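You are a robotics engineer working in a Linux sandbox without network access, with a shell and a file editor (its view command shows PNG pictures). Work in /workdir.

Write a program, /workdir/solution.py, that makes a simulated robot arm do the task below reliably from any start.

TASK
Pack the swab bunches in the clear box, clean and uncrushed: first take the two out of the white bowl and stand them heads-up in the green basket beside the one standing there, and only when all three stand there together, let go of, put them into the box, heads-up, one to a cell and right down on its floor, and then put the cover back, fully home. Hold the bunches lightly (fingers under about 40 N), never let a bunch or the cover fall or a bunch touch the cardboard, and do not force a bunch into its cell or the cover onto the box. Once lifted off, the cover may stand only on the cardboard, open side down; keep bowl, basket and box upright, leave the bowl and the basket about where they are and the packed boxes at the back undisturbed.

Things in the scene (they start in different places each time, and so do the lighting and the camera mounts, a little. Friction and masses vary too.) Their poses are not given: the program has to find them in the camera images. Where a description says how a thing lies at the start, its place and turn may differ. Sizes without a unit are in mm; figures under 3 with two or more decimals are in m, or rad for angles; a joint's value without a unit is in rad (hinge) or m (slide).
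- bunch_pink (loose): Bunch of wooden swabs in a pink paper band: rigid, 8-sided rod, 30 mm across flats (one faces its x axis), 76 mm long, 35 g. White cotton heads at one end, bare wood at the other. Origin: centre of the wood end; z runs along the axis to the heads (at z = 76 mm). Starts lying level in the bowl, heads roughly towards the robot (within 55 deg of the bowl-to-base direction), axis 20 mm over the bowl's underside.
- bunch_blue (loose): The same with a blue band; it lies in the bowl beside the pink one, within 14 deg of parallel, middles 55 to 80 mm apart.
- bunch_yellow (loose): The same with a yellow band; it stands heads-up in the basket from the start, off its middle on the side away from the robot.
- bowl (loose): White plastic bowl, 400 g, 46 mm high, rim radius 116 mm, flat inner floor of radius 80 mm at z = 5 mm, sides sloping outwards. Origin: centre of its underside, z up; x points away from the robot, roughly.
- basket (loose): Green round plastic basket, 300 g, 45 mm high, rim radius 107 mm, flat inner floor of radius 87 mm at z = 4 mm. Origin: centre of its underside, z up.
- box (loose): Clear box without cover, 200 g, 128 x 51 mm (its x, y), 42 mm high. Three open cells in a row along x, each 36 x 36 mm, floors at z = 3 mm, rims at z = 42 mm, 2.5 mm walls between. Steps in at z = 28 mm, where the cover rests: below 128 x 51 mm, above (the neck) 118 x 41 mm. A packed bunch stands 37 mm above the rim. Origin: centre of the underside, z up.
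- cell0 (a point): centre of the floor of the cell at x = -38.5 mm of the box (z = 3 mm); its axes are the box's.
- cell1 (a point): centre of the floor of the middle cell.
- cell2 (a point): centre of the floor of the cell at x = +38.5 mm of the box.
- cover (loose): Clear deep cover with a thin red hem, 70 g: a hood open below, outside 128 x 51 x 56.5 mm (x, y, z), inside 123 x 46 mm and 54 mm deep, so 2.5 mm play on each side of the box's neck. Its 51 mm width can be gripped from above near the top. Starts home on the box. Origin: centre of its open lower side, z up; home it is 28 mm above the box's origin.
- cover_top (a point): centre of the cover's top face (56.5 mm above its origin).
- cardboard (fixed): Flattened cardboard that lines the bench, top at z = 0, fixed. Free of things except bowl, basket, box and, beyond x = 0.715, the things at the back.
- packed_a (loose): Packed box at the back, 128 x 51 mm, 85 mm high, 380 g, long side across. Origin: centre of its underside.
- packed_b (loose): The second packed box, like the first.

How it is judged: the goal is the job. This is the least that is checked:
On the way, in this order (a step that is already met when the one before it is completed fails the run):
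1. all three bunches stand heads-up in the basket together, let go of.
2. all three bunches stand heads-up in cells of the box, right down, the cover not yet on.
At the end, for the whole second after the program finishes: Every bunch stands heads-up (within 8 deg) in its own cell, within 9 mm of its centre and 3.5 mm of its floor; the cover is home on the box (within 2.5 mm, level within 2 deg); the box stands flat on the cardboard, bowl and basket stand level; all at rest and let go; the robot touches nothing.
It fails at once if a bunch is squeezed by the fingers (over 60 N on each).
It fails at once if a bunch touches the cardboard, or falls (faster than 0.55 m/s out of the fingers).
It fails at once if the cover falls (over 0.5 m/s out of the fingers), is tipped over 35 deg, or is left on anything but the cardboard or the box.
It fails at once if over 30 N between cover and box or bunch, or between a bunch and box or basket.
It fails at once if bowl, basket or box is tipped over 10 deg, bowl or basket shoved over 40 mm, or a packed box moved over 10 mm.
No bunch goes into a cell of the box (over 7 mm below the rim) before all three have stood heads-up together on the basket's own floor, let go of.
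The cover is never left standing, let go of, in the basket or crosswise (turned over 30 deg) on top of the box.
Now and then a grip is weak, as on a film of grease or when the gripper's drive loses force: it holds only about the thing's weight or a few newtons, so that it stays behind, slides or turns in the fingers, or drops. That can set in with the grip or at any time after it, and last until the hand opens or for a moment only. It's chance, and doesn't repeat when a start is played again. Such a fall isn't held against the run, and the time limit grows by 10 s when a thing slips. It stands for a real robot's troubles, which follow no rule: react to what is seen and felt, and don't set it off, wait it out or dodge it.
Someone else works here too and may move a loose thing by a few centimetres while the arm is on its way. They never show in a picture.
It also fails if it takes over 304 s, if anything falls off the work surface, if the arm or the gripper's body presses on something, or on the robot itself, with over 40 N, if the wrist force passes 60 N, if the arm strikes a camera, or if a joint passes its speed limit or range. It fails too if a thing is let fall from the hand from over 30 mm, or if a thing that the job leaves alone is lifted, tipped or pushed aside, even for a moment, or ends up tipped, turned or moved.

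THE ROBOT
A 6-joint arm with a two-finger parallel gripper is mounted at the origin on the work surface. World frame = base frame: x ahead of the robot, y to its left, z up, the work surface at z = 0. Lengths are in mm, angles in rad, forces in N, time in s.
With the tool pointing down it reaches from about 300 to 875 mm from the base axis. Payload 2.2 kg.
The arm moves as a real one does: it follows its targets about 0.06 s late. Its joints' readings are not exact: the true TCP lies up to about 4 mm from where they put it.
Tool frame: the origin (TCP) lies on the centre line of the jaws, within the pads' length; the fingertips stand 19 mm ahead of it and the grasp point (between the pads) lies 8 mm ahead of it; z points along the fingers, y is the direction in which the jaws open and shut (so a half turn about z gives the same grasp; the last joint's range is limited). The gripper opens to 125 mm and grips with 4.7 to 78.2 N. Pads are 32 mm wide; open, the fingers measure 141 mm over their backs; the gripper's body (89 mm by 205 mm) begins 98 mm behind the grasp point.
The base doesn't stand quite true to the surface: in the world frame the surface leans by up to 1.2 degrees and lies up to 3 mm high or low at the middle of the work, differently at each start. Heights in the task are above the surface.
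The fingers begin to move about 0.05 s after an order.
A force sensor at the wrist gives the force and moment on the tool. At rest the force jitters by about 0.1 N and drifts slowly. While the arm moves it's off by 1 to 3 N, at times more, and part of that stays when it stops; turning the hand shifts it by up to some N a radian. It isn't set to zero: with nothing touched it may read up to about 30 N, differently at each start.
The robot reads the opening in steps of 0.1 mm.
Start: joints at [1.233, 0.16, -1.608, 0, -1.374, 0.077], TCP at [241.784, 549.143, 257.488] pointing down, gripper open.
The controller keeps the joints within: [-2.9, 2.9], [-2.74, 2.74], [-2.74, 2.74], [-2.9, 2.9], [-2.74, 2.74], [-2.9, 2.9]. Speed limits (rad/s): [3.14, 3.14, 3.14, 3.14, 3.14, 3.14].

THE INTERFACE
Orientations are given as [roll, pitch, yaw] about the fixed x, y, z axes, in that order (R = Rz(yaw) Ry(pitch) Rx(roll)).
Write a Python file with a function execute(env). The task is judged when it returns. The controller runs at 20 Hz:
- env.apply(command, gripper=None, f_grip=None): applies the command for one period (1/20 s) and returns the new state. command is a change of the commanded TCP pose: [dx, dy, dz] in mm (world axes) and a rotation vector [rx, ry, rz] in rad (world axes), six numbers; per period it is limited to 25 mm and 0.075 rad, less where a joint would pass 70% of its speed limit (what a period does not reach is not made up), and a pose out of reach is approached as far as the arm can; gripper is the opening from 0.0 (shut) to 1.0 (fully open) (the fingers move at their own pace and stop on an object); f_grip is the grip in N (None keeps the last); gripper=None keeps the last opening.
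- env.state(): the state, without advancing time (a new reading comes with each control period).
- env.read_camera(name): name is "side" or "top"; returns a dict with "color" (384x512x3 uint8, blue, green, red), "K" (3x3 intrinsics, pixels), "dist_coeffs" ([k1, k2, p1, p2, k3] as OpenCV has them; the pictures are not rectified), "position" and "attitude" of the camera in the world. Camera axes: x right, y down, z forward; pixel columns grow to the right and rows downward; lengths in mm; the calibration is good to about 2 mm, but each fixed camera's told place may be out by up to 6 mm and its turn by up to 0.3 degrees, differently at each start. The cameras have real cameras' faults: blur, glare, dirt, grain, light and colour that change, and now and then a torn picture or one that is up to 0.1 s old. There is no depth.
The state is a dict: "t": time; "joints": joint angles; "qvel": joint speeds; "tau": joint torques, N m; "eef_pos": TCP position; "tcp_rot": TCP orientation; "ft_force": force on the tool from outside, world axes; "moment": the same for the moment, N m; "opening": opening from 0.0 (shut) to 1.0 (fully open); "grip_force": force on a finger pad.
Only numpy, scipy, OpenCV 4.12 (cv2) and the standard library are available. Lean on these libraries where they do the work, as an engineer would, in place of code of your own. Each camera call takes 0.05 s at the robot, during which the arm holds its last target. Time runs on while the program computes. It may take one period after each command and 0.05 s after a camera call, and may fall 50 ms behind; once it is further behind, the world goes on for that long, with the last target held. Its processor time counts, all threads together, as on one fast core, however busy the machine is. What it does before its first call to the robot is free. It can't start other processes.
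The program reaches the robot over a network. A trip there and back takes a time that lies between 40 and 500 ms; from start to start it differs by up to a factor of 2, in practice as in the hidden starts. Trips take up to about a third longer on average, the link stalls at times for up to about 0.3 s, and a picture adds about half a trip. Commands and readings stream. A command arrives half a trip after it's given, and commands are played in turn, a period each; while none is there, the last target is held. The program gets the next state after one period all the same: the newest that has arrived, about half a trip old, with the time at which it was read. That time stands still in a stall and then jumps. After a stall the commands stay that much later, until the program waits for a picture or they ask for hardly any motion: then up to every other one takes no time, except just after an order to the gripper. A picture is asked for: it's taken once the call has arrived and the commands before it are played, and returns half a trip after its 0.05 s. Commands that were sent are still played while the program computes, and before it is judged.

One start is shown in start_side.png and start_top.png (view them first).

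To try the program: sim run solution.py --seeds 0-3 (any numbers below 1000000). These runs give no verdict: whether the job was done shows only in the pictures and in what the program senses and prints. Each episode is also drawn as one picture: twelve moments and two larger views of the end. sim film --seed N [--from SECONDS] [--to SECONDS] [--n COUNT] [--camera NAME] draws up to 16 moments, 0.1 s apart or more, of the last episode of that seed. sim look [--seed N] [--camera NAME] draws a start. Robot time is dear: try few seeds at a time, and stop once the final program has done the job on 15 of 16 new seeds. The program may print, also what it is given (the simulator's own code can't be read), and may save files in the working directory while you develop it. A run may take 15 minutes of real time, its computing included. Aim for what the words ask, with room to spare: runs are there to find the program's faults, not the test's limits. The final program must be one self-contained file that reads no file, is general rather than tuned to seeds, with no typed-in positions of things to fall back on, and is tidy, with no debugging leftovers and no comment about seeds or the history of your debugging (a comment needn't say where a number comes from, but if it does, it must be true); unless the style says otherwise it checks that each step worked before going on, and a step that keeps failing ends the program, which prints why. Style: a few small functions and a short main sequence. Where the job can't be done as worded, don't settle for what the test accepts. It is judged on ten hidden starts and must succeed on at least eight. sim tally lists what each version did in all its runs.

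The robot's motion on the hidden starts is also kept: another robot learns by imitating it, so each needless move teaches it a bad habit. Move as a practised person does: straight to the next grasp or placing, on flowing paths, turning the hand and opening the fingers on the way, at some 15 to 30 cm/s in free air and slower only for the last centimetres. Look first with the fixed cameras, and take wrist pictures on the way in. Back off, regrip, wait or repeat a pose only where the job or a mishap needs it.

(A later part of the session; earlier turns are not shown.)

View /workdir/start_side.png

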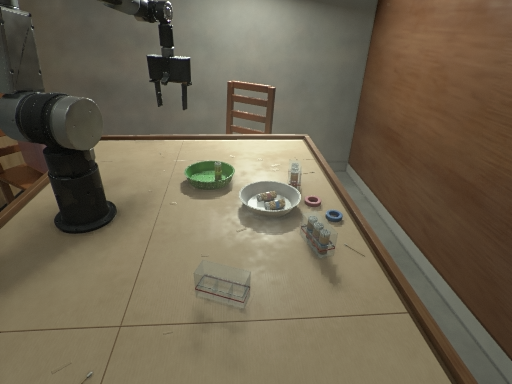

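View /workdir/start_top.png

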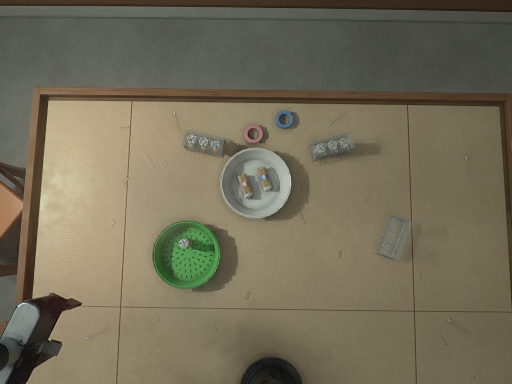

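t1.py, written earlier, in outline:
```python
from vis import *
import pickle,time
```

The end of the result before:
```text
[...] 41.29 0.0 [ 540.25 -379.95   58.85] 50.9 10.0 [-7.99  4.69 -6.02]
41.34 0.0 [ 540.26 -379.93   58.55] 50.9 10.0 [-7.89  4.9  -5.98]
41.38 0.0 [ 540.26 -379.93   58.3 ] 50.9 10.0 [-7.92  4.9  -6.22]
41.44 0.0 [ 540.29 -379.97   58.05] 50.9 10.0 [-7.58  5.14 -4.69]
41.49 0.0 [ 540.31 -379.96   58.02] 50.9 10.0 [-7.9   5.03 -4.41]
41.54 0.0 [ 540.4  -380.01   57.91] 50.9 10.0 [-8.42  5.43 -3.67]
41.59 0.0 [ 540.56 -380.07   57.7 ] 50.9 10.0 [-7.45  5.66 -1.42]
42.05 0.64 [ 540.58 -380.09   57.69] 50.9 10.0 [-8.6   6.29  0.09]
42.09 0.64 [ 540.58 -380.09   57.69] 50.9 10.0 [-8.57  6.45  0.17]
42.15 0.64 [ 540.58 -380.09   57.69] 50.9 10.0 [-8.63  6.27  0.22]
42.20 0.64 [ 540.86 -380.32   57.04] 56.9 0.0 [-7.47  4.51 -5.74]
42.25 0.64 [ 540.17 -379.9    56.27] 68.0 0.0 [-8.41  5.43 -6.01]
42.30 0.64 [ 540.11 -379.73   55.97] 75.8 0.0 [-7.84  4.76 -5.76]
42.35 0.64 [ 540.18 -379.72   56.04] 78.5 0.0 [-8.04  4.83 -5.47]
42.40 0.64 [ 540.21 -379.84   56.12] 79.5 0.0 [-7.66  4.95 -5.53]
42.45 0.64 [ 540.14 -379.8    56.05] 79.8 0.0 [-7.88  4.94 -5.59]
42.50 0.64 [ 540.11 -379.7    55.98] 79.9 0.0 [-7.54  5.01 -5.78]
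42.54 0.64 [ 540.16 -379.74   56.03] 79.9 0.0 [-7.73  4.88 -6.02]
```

```bash
cd /workdir; python3 - <<'E'
import pickle,cv2,numpy as np
log,pics=pickle.load(open('/workdir/data/ex2.pkl','rb'))
T=[p[1]['color'] for p in pics]
def z(i,u,v,w=60,h=50,f=4,g=1):
    a=T[i][v-h:v+h,u-w:u+w].astype(float); lo,hi=np.percentile(a,[25 if g>1 else 1,99.5]); a=np.clip((a-lo*.8)/(hi-lo*.8),0,1)*255
    return cv2.resize(a.astype('uint8'),None,fx=f,fy=f,interpolation=cv2.INTER_CUBIC)
cv2.imwrite('m_a.png',np.vstack([np.hstack([z(19,215,300,g=2),z(27,220,290,g=2),z(29,220,295,g=2)]),np.hstack([z(22,380,238),z(23,228,285),z(25,225,280,g=2)]),np.hstack([z(17,205,265,g=2),z(21,230,280,g=2),z(2,145,245)])]))
E
```

View /workdir/m_a.png

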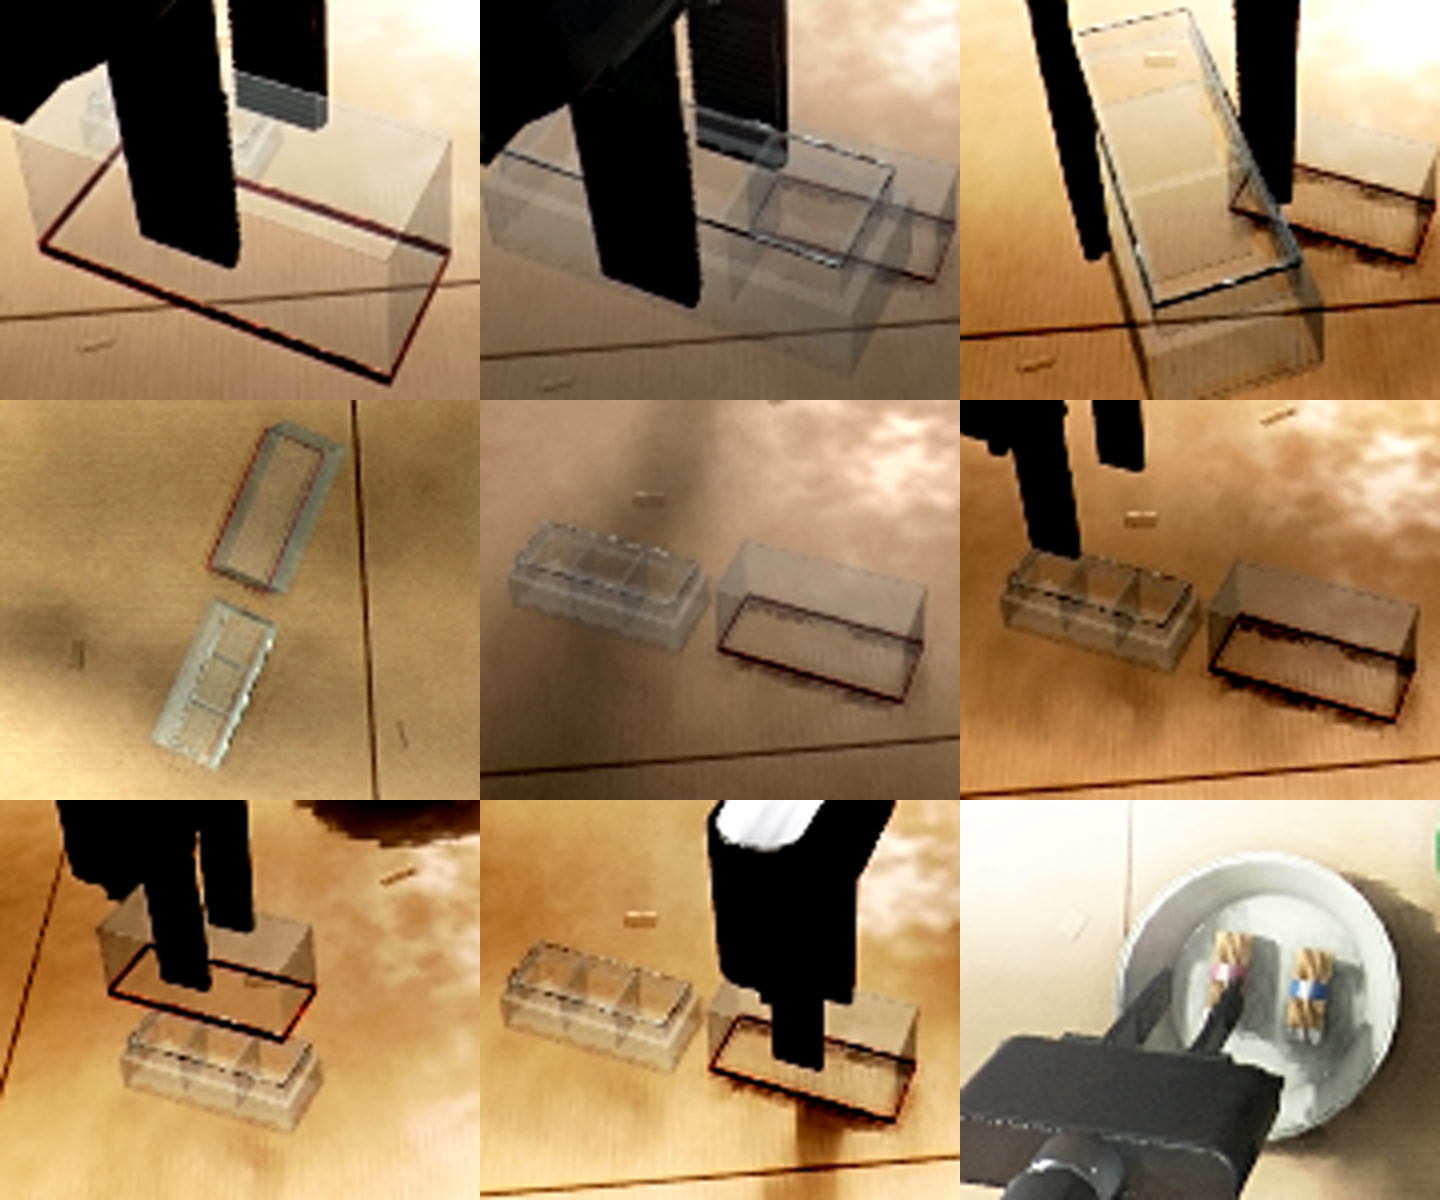

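```bash
cd /workdir; cat > t2.py <<'E'
from t1 import *
from scipy.optimize import least_squares
log,pics=pickle.load(open('data/ex2.pkl','rb'))
log1,p1=pickle.load(open('data/ex.pkl','rb'))
cal=Calibration()
def geo(items,make,g0,name,blurfree=True,ncol=2):
    # items: (view, base, pose0, free idx, hidden)
    pre=[]
    for v,base,p0,free,hid,arg in items:
        o=v.project(moved(base@placed(p0),make(g0,arg).points)); low,high=np.floor(o.min(0))-7,np.ceil(o.max(0))+8
        px=np.dstack(np.meshgrid(*map(np.arange,low,high))).astype(np.float32)
        clear=cv2.remap(v.mask(hid),px,None,0); im=detail(cv2.remap(v.image,px,None,0),clear).reshape(-1,3)
        pre.append((px,clear,im,whitener(im)))
    n=len(g0); sc=np.array([1,1,1,.02,.02])
    def one(g,i,d,show=None):
        v,base,p0,free,hid,arg=items[i];px,clear,im,W=pre[i];p=np.array(p0,float);p[free]+=d*sc[free]
        L=detail(v.draw(make(g,arg),base@placed(p),px,g[-1]),clear).reshape(len(im),-1)
        c=np.linalg.lstsq(L,im,rcond=1e-4)[0]; r=im-L@c
        if show is not None:
            f=lambda a:np.clip(128+2*a.reshape(*px.shape[:2],3),0,255).astype('uint8'); show.append(np.hstack([f(im),f(L@c),f(r)]));print(i,p,c.round().ravel())
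        return (r@W).ravel()
    g=np.array(g0,float);D=[np.zeros(len(it[3])) for it in items]
    for it in range(14):
        H=np.eye(n)*.3;b=np.zeros(n);st=[]
        for i in range(len(items)):
            r=one(g,i,D[i]);w=(1+r**2/r.var()/6)**-.5
            Jd=np.array([(one(g,i,D[i]+e*.1)-r)/.1*w for e in np.eye(len(D[i]))]).T
            Jg=np.array([(one(g+e*.1,i,D[i])-r)/.1*w for e in np.eye(n)]).T*(it>3)
            P=np.linalg.solve(Jd.T@Jd+.1*np.eye(len(D[i])),Jd.T);Jp=Jg-Jd@(P@Jg);H+=Jp.T@Jp;b+=Jp.T@(r*w);st.append((P@(r*w),P@Jg))
        dg=-np.linalg.solve(H,b);g+=dg
        for i,(a,B) in enumerate(st):D[i]-=a+B@dg
    S=[];print('cost',sum((one(g,i,D[i],S)**2).mean() for i in range(len(items))));print('geometry',g);sheet(S,name,ncol,2 if max(s.shape[1] for s in S)>250 else 3)
def fingers(g,w):
    wt,wb,tt,tb,tip,inner=g[:6]; f=[]
    for s in(-1,1):
        lo=rectangle(wt,tt-inner,y=s*(w/2+(tt+inner)/2));hi=rectangle(wb,tb-inner,y=s*(w/2+(tb+inner)/2))
        f+=[prism(lo,tip,60,hi),lid(lo[::-1],tip)]
    return Shape(0,(1,(-1,-1,-1),*f))
def body(h): return [moved(h,block(rectangle(62,210),88,200).reshape(-1,3)),moved(h,block(rectangle(60,150),55,100).reshape(-1,3))]
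if __name__=='__main__':
    it=[]
    for k in(4,5,6,7):
        s=p1[k]['s'];h=cal.hand(s['joints']);v=View('side',p1[k]['side'],cal)
        sh=fingers([32,32,6,8,-11,0],s['opening']*125);base=frame(h[:3,3]);e=Rotation.from_matrix(h[:3,:3]).as_euler('ZYX')
        p,_=search([v],sh,np.r_[h[:3,3],e[0],0],15,[e[0]],body(h),step=1.5)
        it.append((v,np.eye(4),p,[0,1,2],body(h),s['opening']*125))
    for k in(9,19,27,29):
        s=pics[k][2];h=cal.hand(s['joints']);v=View('side',pics[k][1],cal);e=Rotation.from_matrix(h[:3,:3]).as_euler('ZYX')
        sh=fingers([32,32,6,8,-11,0],s['opening']*125)
        p,_=search([v],sh,np.r_[h[:3,3],e[:2]],15,[e[0]],body(h),step=1.5);print(h[:3,3])
        it.append((v,np.eye(4),p,[0,1,2],body(h),s['opening']*125))
    it=[(a,b,c,[0,2],e,f) for a,b,c,d,e,f in it]
    geo(it,fingers,[32,32,6,8,-11,0,.65],'m_a.png')
    # bunches
    it=[]
    def bu(g,k):
        o=circle(g[0],8);s=Shape(38,(1,(55,90,120),prism(o,0,g[1]),prism(o,g[2],g[3]),lid(o[::-1],0)),(1,(0,0,0),prism(o,g[1],g[2])),(1,(150,150,150),prism(o,g[3],76),lid(o,76)));return centred(s,38)
    for s in(1,3,5,7,8,10,12,15):
        d=pickle.load(open(f'data/s{s}.pkl','rb'));top=View('top',d['top'][0],cal)
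        bo,_=search([top],BOWL,np.array([550,0,0,0,0.]),(250,550),[0],step=5)
        for k in('pink','blue'):
            b,sc=search([top],BUNCH[k],np.r_[bo[:2],20,0,np.pi/2],70,np.radians(np.arange(130,230,10)),ground=125)
            it.append((top,np.eye(4),b,[0,1,3],[],k))
    geo(it,bu,[16.2,30,46,65,.65],'m_b.png',ncol=4)
E
OMP_NUM_THREADS=1 python3 t2.py
```

View /workdir/m_a.png

```text
[ 399.96 -659.8   379.83]
[ 460.07 -680.19  360.22]
[ 460.28 -679.39  359.37]
[ 460.31 -679.72  360.08]
0 [ 482.6  -624.44  321.58    0.      0.  ] [-165. -189. -202.]
1 [ 482.32 -625.85  323.35   -1.57    0.  ] [-154. -175. -180.]
2 [ 482.52 -633.4   329.62   -1.57    0.  ] [-151. -168. -176.]
3 [ 482.33 -622.9   320.28   -0.79    0.  ] [-147. -165. -175.]
4 [ 403.69 -661.3   380.37    0.9     1.05] [-160. -185. -199.]
5 [ 463.77 -680.19  359.18   -0.5    -0.  ] [-130. -148. -156.]
6 [ 464.28 -680.89  359.9    -0.5     0.  ] [ -97. -113. -124.]
7 [ 464.73 -685.72  367.21   -1.3    -0.  ] [-144. -160. -169.]
cost 4.4667935
geometry [ 31.37  31.78   7.17   9.61 -11.75   0.44   0.59]
0 [586.98  32.57  20.     3.23   1.57] [-47. -23.   4.  -5. -17.  24.  38.  32.  34.]
1 [602.58 -32.58  20.     3.18   1.57] [-49. -29.  -5.  15. -24. -37.  42.  35.  38.]
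2 [525.33  85.79  20.     3.36   1.57] [-18.  -0.  19.  23.  13.  43.  34.  30.  31.]
3 [544.33  24.23  20.     3.31   1.57] [-25.  -8.   8.  38.  10.  -4.  26.  22.  22.]
4 [670.51 -18.58  20.     2.82   1.57] [-9. 18. 40. 43. 36. 69. 38. 36. 35.]
5 [650.48 -80.85  20.     2.81   1.57] [-36. -10.   8.  30.  -1. -18.  30.  29.  27.]
6 [474.58 126.53  20.     2.99   1.57] [-29.  -8.  11.  10.   3.  35.  13.  13.  14.]
7 [467.8   53.32  20.     3.16   1.57] [-27.  -7.   9.  19.  -4. -18.  19.  20.  20.]
8 [445.71 304.27  20.     3.27   1.57] [-20.  -5.  14.   9.  -1.  28.  24.  20.  22.]
9 [456.23 239.17  20.     3.28   1.57] [-19.  -6.  10.  32.   4. -12.  26.  21.  21.]
10 [502.4  222.37  20.     2.87   1.57] [-37. -14.   6.   1.  -5.  28.   4.   3.   5.]
11 [482.79 162.08  20.     2.77   1.57] [-28.  -5.  12.  30.   3. -15.  14.  14.  14.]
12 [516.92  51.08  20.     2.87   1.57] [-5. 19. 41. 41. 35. 69. 25. 25. 26.]
13 [498.63 -16.05  20.     2.95   1.57] [-47. -27.  -9.  12. -17. -34.  23.  23.  23.]
14 [522.58 245.42  20.     2.68   1.57] [-35. -14.   2.  -1.  -6.  21.  20.  23.  21.]
15 [490.97 184.98  20.     2.63   1.57] [-32. -11.   3.  19.  -5. -23.  19.  20.  17.]
cost 8.754306
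geometry [15.65 25.72 40.1  63.82  0.73]
```

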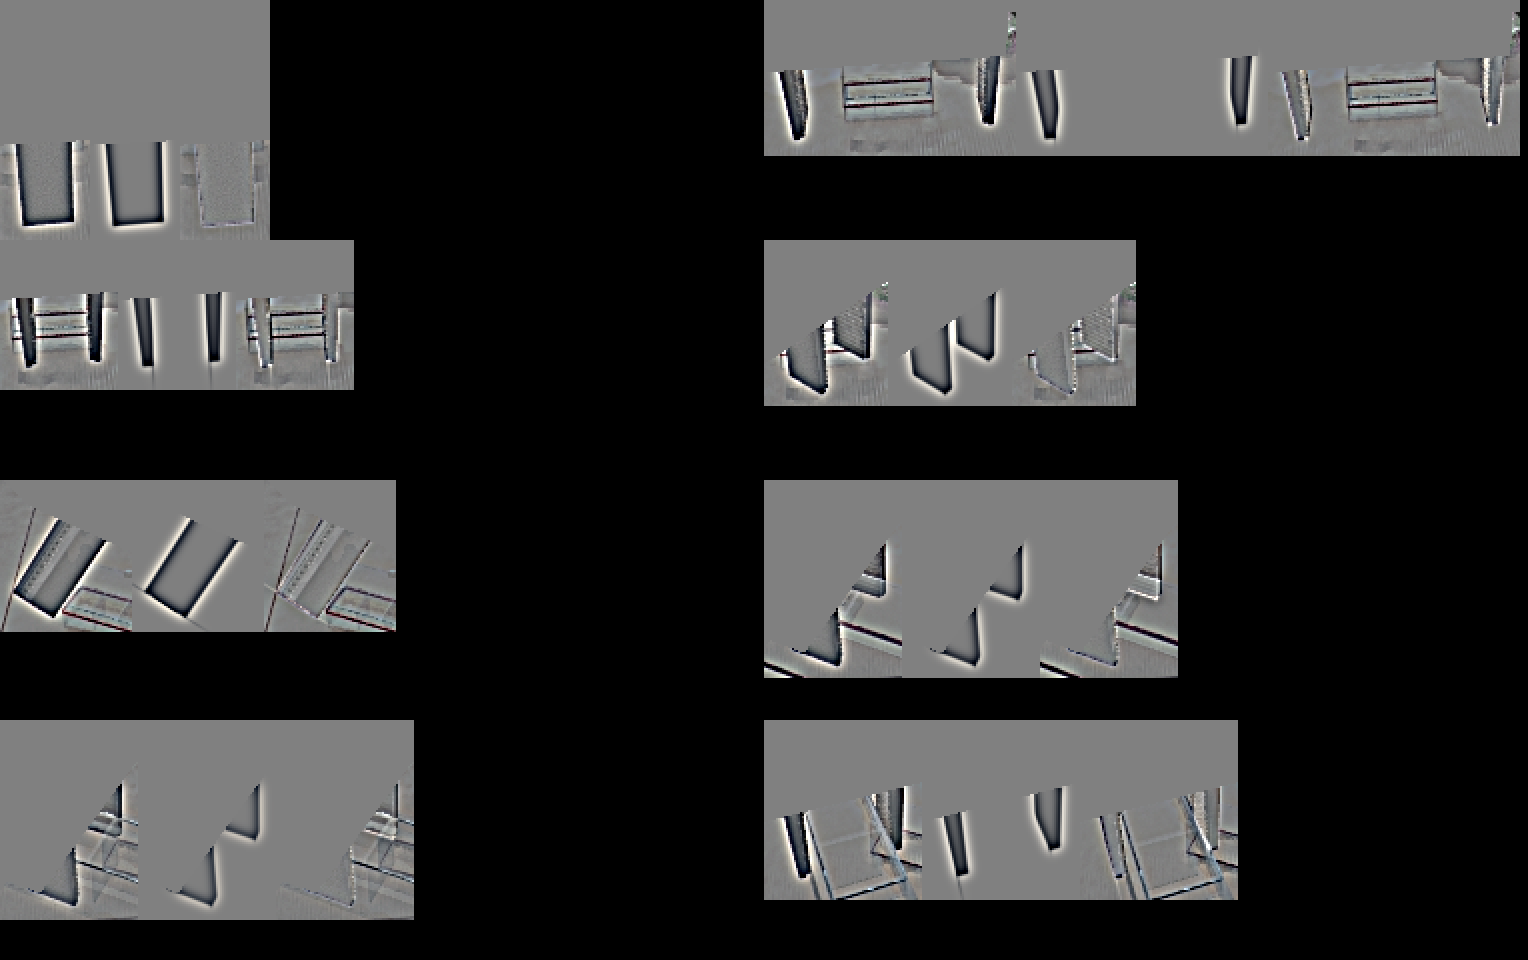

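```bash
cd /workdir; cat > t3.py <<'E'
from t2 import *
def both(o,a,b): return [prism(o,a,b),prism(o[::-1],a,b)]
def ring(l,w,t,z): 
    a=np.c_[rectangle(l,w),[z]*4];b=np.c_[rectangle(l-2*t,w-2*t),[z]*4];return np.stack([a,np.roll(a,-1,0),np.roll(b,-1,0),b],1)
def wire(l,w,t,a,b): return [prism(rectangle(l,w),a,b),prism(rectangle(l-2*t,w-2*t)[::-1],a,b),ring(l,w,t,b)]
C=(0,0,0)
def cov(g,a):
    o=rectangle(128,51);e,t,z0,z1=g[:4]
    return Shape(0,(1,(-30,-50,-10),*wire(128+e,51+e,t,z0,z1)),(1,(6,2,-3),prism(o,0,56.5)),(1,(6,2,-3),prism(o[::-1],0,56.5)),(1,(6,2,-3),lid(o,56.5)))
def box(g,a):
    e,t,z0,z1=g[:4];o=rectangle(128,51);n=rectangle(118,41);i=rectangle(113,36)
    return Shape(30,(1,(-20,-30,-40),*wire(118+e,41+e,t,z0,z1)),(1,(6,0,-9),prism(o,0,28)),(1,(6,0,-9),prism(o[::-1],0,28)),(1,(6,0,-9),ring(128,51,5,28)),(1,(6,0,-9),prism(n,28,42)),(1,(6,0,-9),prism(i[::-1],3,42)),
      (1,C,*[prism(rectangle(2.5,36,x),3,42)[1::2] for x in(-19.25,19.25)]),(1,C,*[lid(rectangle(2.5,36,x),42) for x in(-19.25,19.25)]),(1,C,ring(118,41,2.5,42)),(1,C,lid(o,3)))
def fing(h,w): return [moved(h,block(rectangle(33,9,y=s*(w/2+4)),-11,95).reshape(-1,3)) for s in(-1,1)]+[moved(h,block(rectangle(56,206),90,200).reshape(-1,3))]
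if __name__=='__main__':
  it=[]
  for k in(15,17,19,21):
    s=pics[k][2];h=cal.hand(s['joints']);v=View('side',pics[k][1],cal);e=Rotation.from_matrix(h[:3,:3]).as_euler('ZYX');w=s['opening']*125
    sh=fingers([31.5,31.5,7,9.5,-11,.4],w);hid=body(h)[:1]
    p,_=search([v],sh,np.r_[h[:3,3],e[:2]],15,[e[0]],hid,step=1.5);p,_,_=fit(v,sh,p,[5,5,0,0,0],hid);print(k,p[:3]-h[:3,3]);h=placed(p)
    c,_=search([v],cov([.4,1,0,2.5],0),p-[0,0,44,0,0],15,[e[0]],fing(h,w),step=1.5);print(c-p)
    it.append((v,h,[0,0,-44-(k>17)*1,0,0],[0,2,3,4],fing(h,w),0))
  geo(it,cov,[.4,1,0,2.5,.6],'m_a.png')
  it=[]
  for k in(18,19+3,23,25,21):
    v=View(pics[k][0],pics[k][1],cal);s=pics[k][2];h=cal.hand(s['joints']);hid=fing(h,s['opening']*125)
    p,_=search([v],box([.4,1,41,42.3],0),np.array([398,-328,0,0,0.]),15,[-.45],hid,step=1.5);it.append((v,np.eye(4),p,[0,1,3],hid,0))
  for k in(27,29):
    v=View(pics[k][0],pics[k][1],cal);s=pics[k][2];h=cal.hand(s['joints']);hid=fing(h,s['opening']*125)
    e=Rotation.from_matrix(h[:3,:3]).as_euler('ZYX')
    p,_=search([v],box([.4,1,41,42.3],0),np.r_[h[:3,3]-[0,0,26],e[0],0],15,[e[0]],hid,step=1);it.append((v,np.eye(4),p,[0,1,2,3,4],hid,0))
  geo(it,box,[.4,1,41,42.3,.6],'m_b.png')
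E
OMP_NUM_THREADS=1 python3 t3.py
```

View /workdir/m_b.png

```text
15 [2.11 2.19 0.  ]
[  0.   -1.5 -44.    0.    0. ]
17 [2.31 2.75 0.  ]
[ -1.5  -3.  -44.    0.    0. ]
19 [ 3.66 -0.95  0.  ]
[  1.5  -3.  -44.    0.    0. ]
21 [3.3  1.43 0.  ]
[  0.   -1.5 -44.    0.    0. ]
0 [ -0.03   0.   -46.36   0.    -0.01] [-103. -116.  -94.  -18.  -19.  -18.    1.   -3.  -10.    9.    9.   12.]
1 [ -0.48   0.   -46.29   0.01  -0.  ] [-144. -166. -145.  -21.  -22.  -22.    3.   -0.   -6.   -2.   -4.   -2.]
2 [  0.34   0.   -47.59   0.02   0.  ] [-46. -50. -37.  50.  62.  53. -29. -35. -32.  61.  68.  58.]
3 [ -0.07   0.   -44.65   0.01   0.01] [  6.   6.  17.  53.  57.  47. -44. -51. -48. 105. 116. 101.]
cost 2.3000484
geometry [2.27 1.46 1.46 3.46 0.59]
0 [ 393.46 -328.89    0.     -0.45    0.  ] [-131. -127. -116.    7.   -3.  -12.   11.   -5.  -21.   21.   18.   12.   34.   17.    1.   -8.   -4.    2.   -6.   -8.  -10.  -14.  -27.  -42.   64.   55.   38.    5.    0.   -5.]
1 [ 393.58 -328.82    0.     -0.45    0.  ] [-221. -227. -214.   20.   12.    2.   24.   10.   -5.   26.   25.   19.   64.   54.   41.  -15.  -13.   -7.   -3.   -5.   -6.   12.   -1.  -15.   85.   83.   68.    9.    3.   -3.]
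2 [ 399.62 -317.64    0.     -0.44    0.  ] [ -8.   3.  20.  19.  16.  11.  -7.  -9. -12.   1.  -4.  -7.  13.   8.   2.   1.   1.   1.   1.  -2.  -5.   1.   2.   4.  -5. -11. -16. -12. -12. -10.]
3 [ 400.79 -326.17    0.     -0.43    0.  ] [-37. -35. -37. -18. -23. -30.   6.   4.   2.  10.   4.  -4. -17. -24. -32. -10. -11. -12. -10. -13. -18.  14.   7.  -1.  28.  14.  -1.  18.  15.  14.]
4 [ 400.24 -318.69    0.     -0.43    0.  ] [ 18.  40.  60.  20.  14.   6.  -7. -10. -11.  -3. -10. -14.   9.  -0. -10.  -2.  -2.  -1.  -8. -12. -14.  16.  17.  18.  -7. -16. -21. -11. -10.  -8.]
5 [ 464.03 -683.1   334.21   -0.48    0.  ] [-46. -57. -70.  -7.  -9. -14.  -7.  -8.  -9.  12.  12.   8.  -5.  -7.  -9.   8.  11.  12. -10. -14. -19.  13.  11.   7.   4.  -1.  -8.  -4.  -5.  -5.]
6 [ 464.16 -683.6   335.14   -1.29   -0.  ] [ -69.  -90. -106.  -39.  -47.  -55.   -1.   -5.  -10.    0.   -5.  -10.  -14.  -20.  -23.   -7.   -8.   -7.    4.   -1.   -6.   16.    7.    1.   23.   18.   15.    8.   10.   10.]
cost 3.6047573
geometry [ 2.47  1.05 41.72 42.19  0.96]
```

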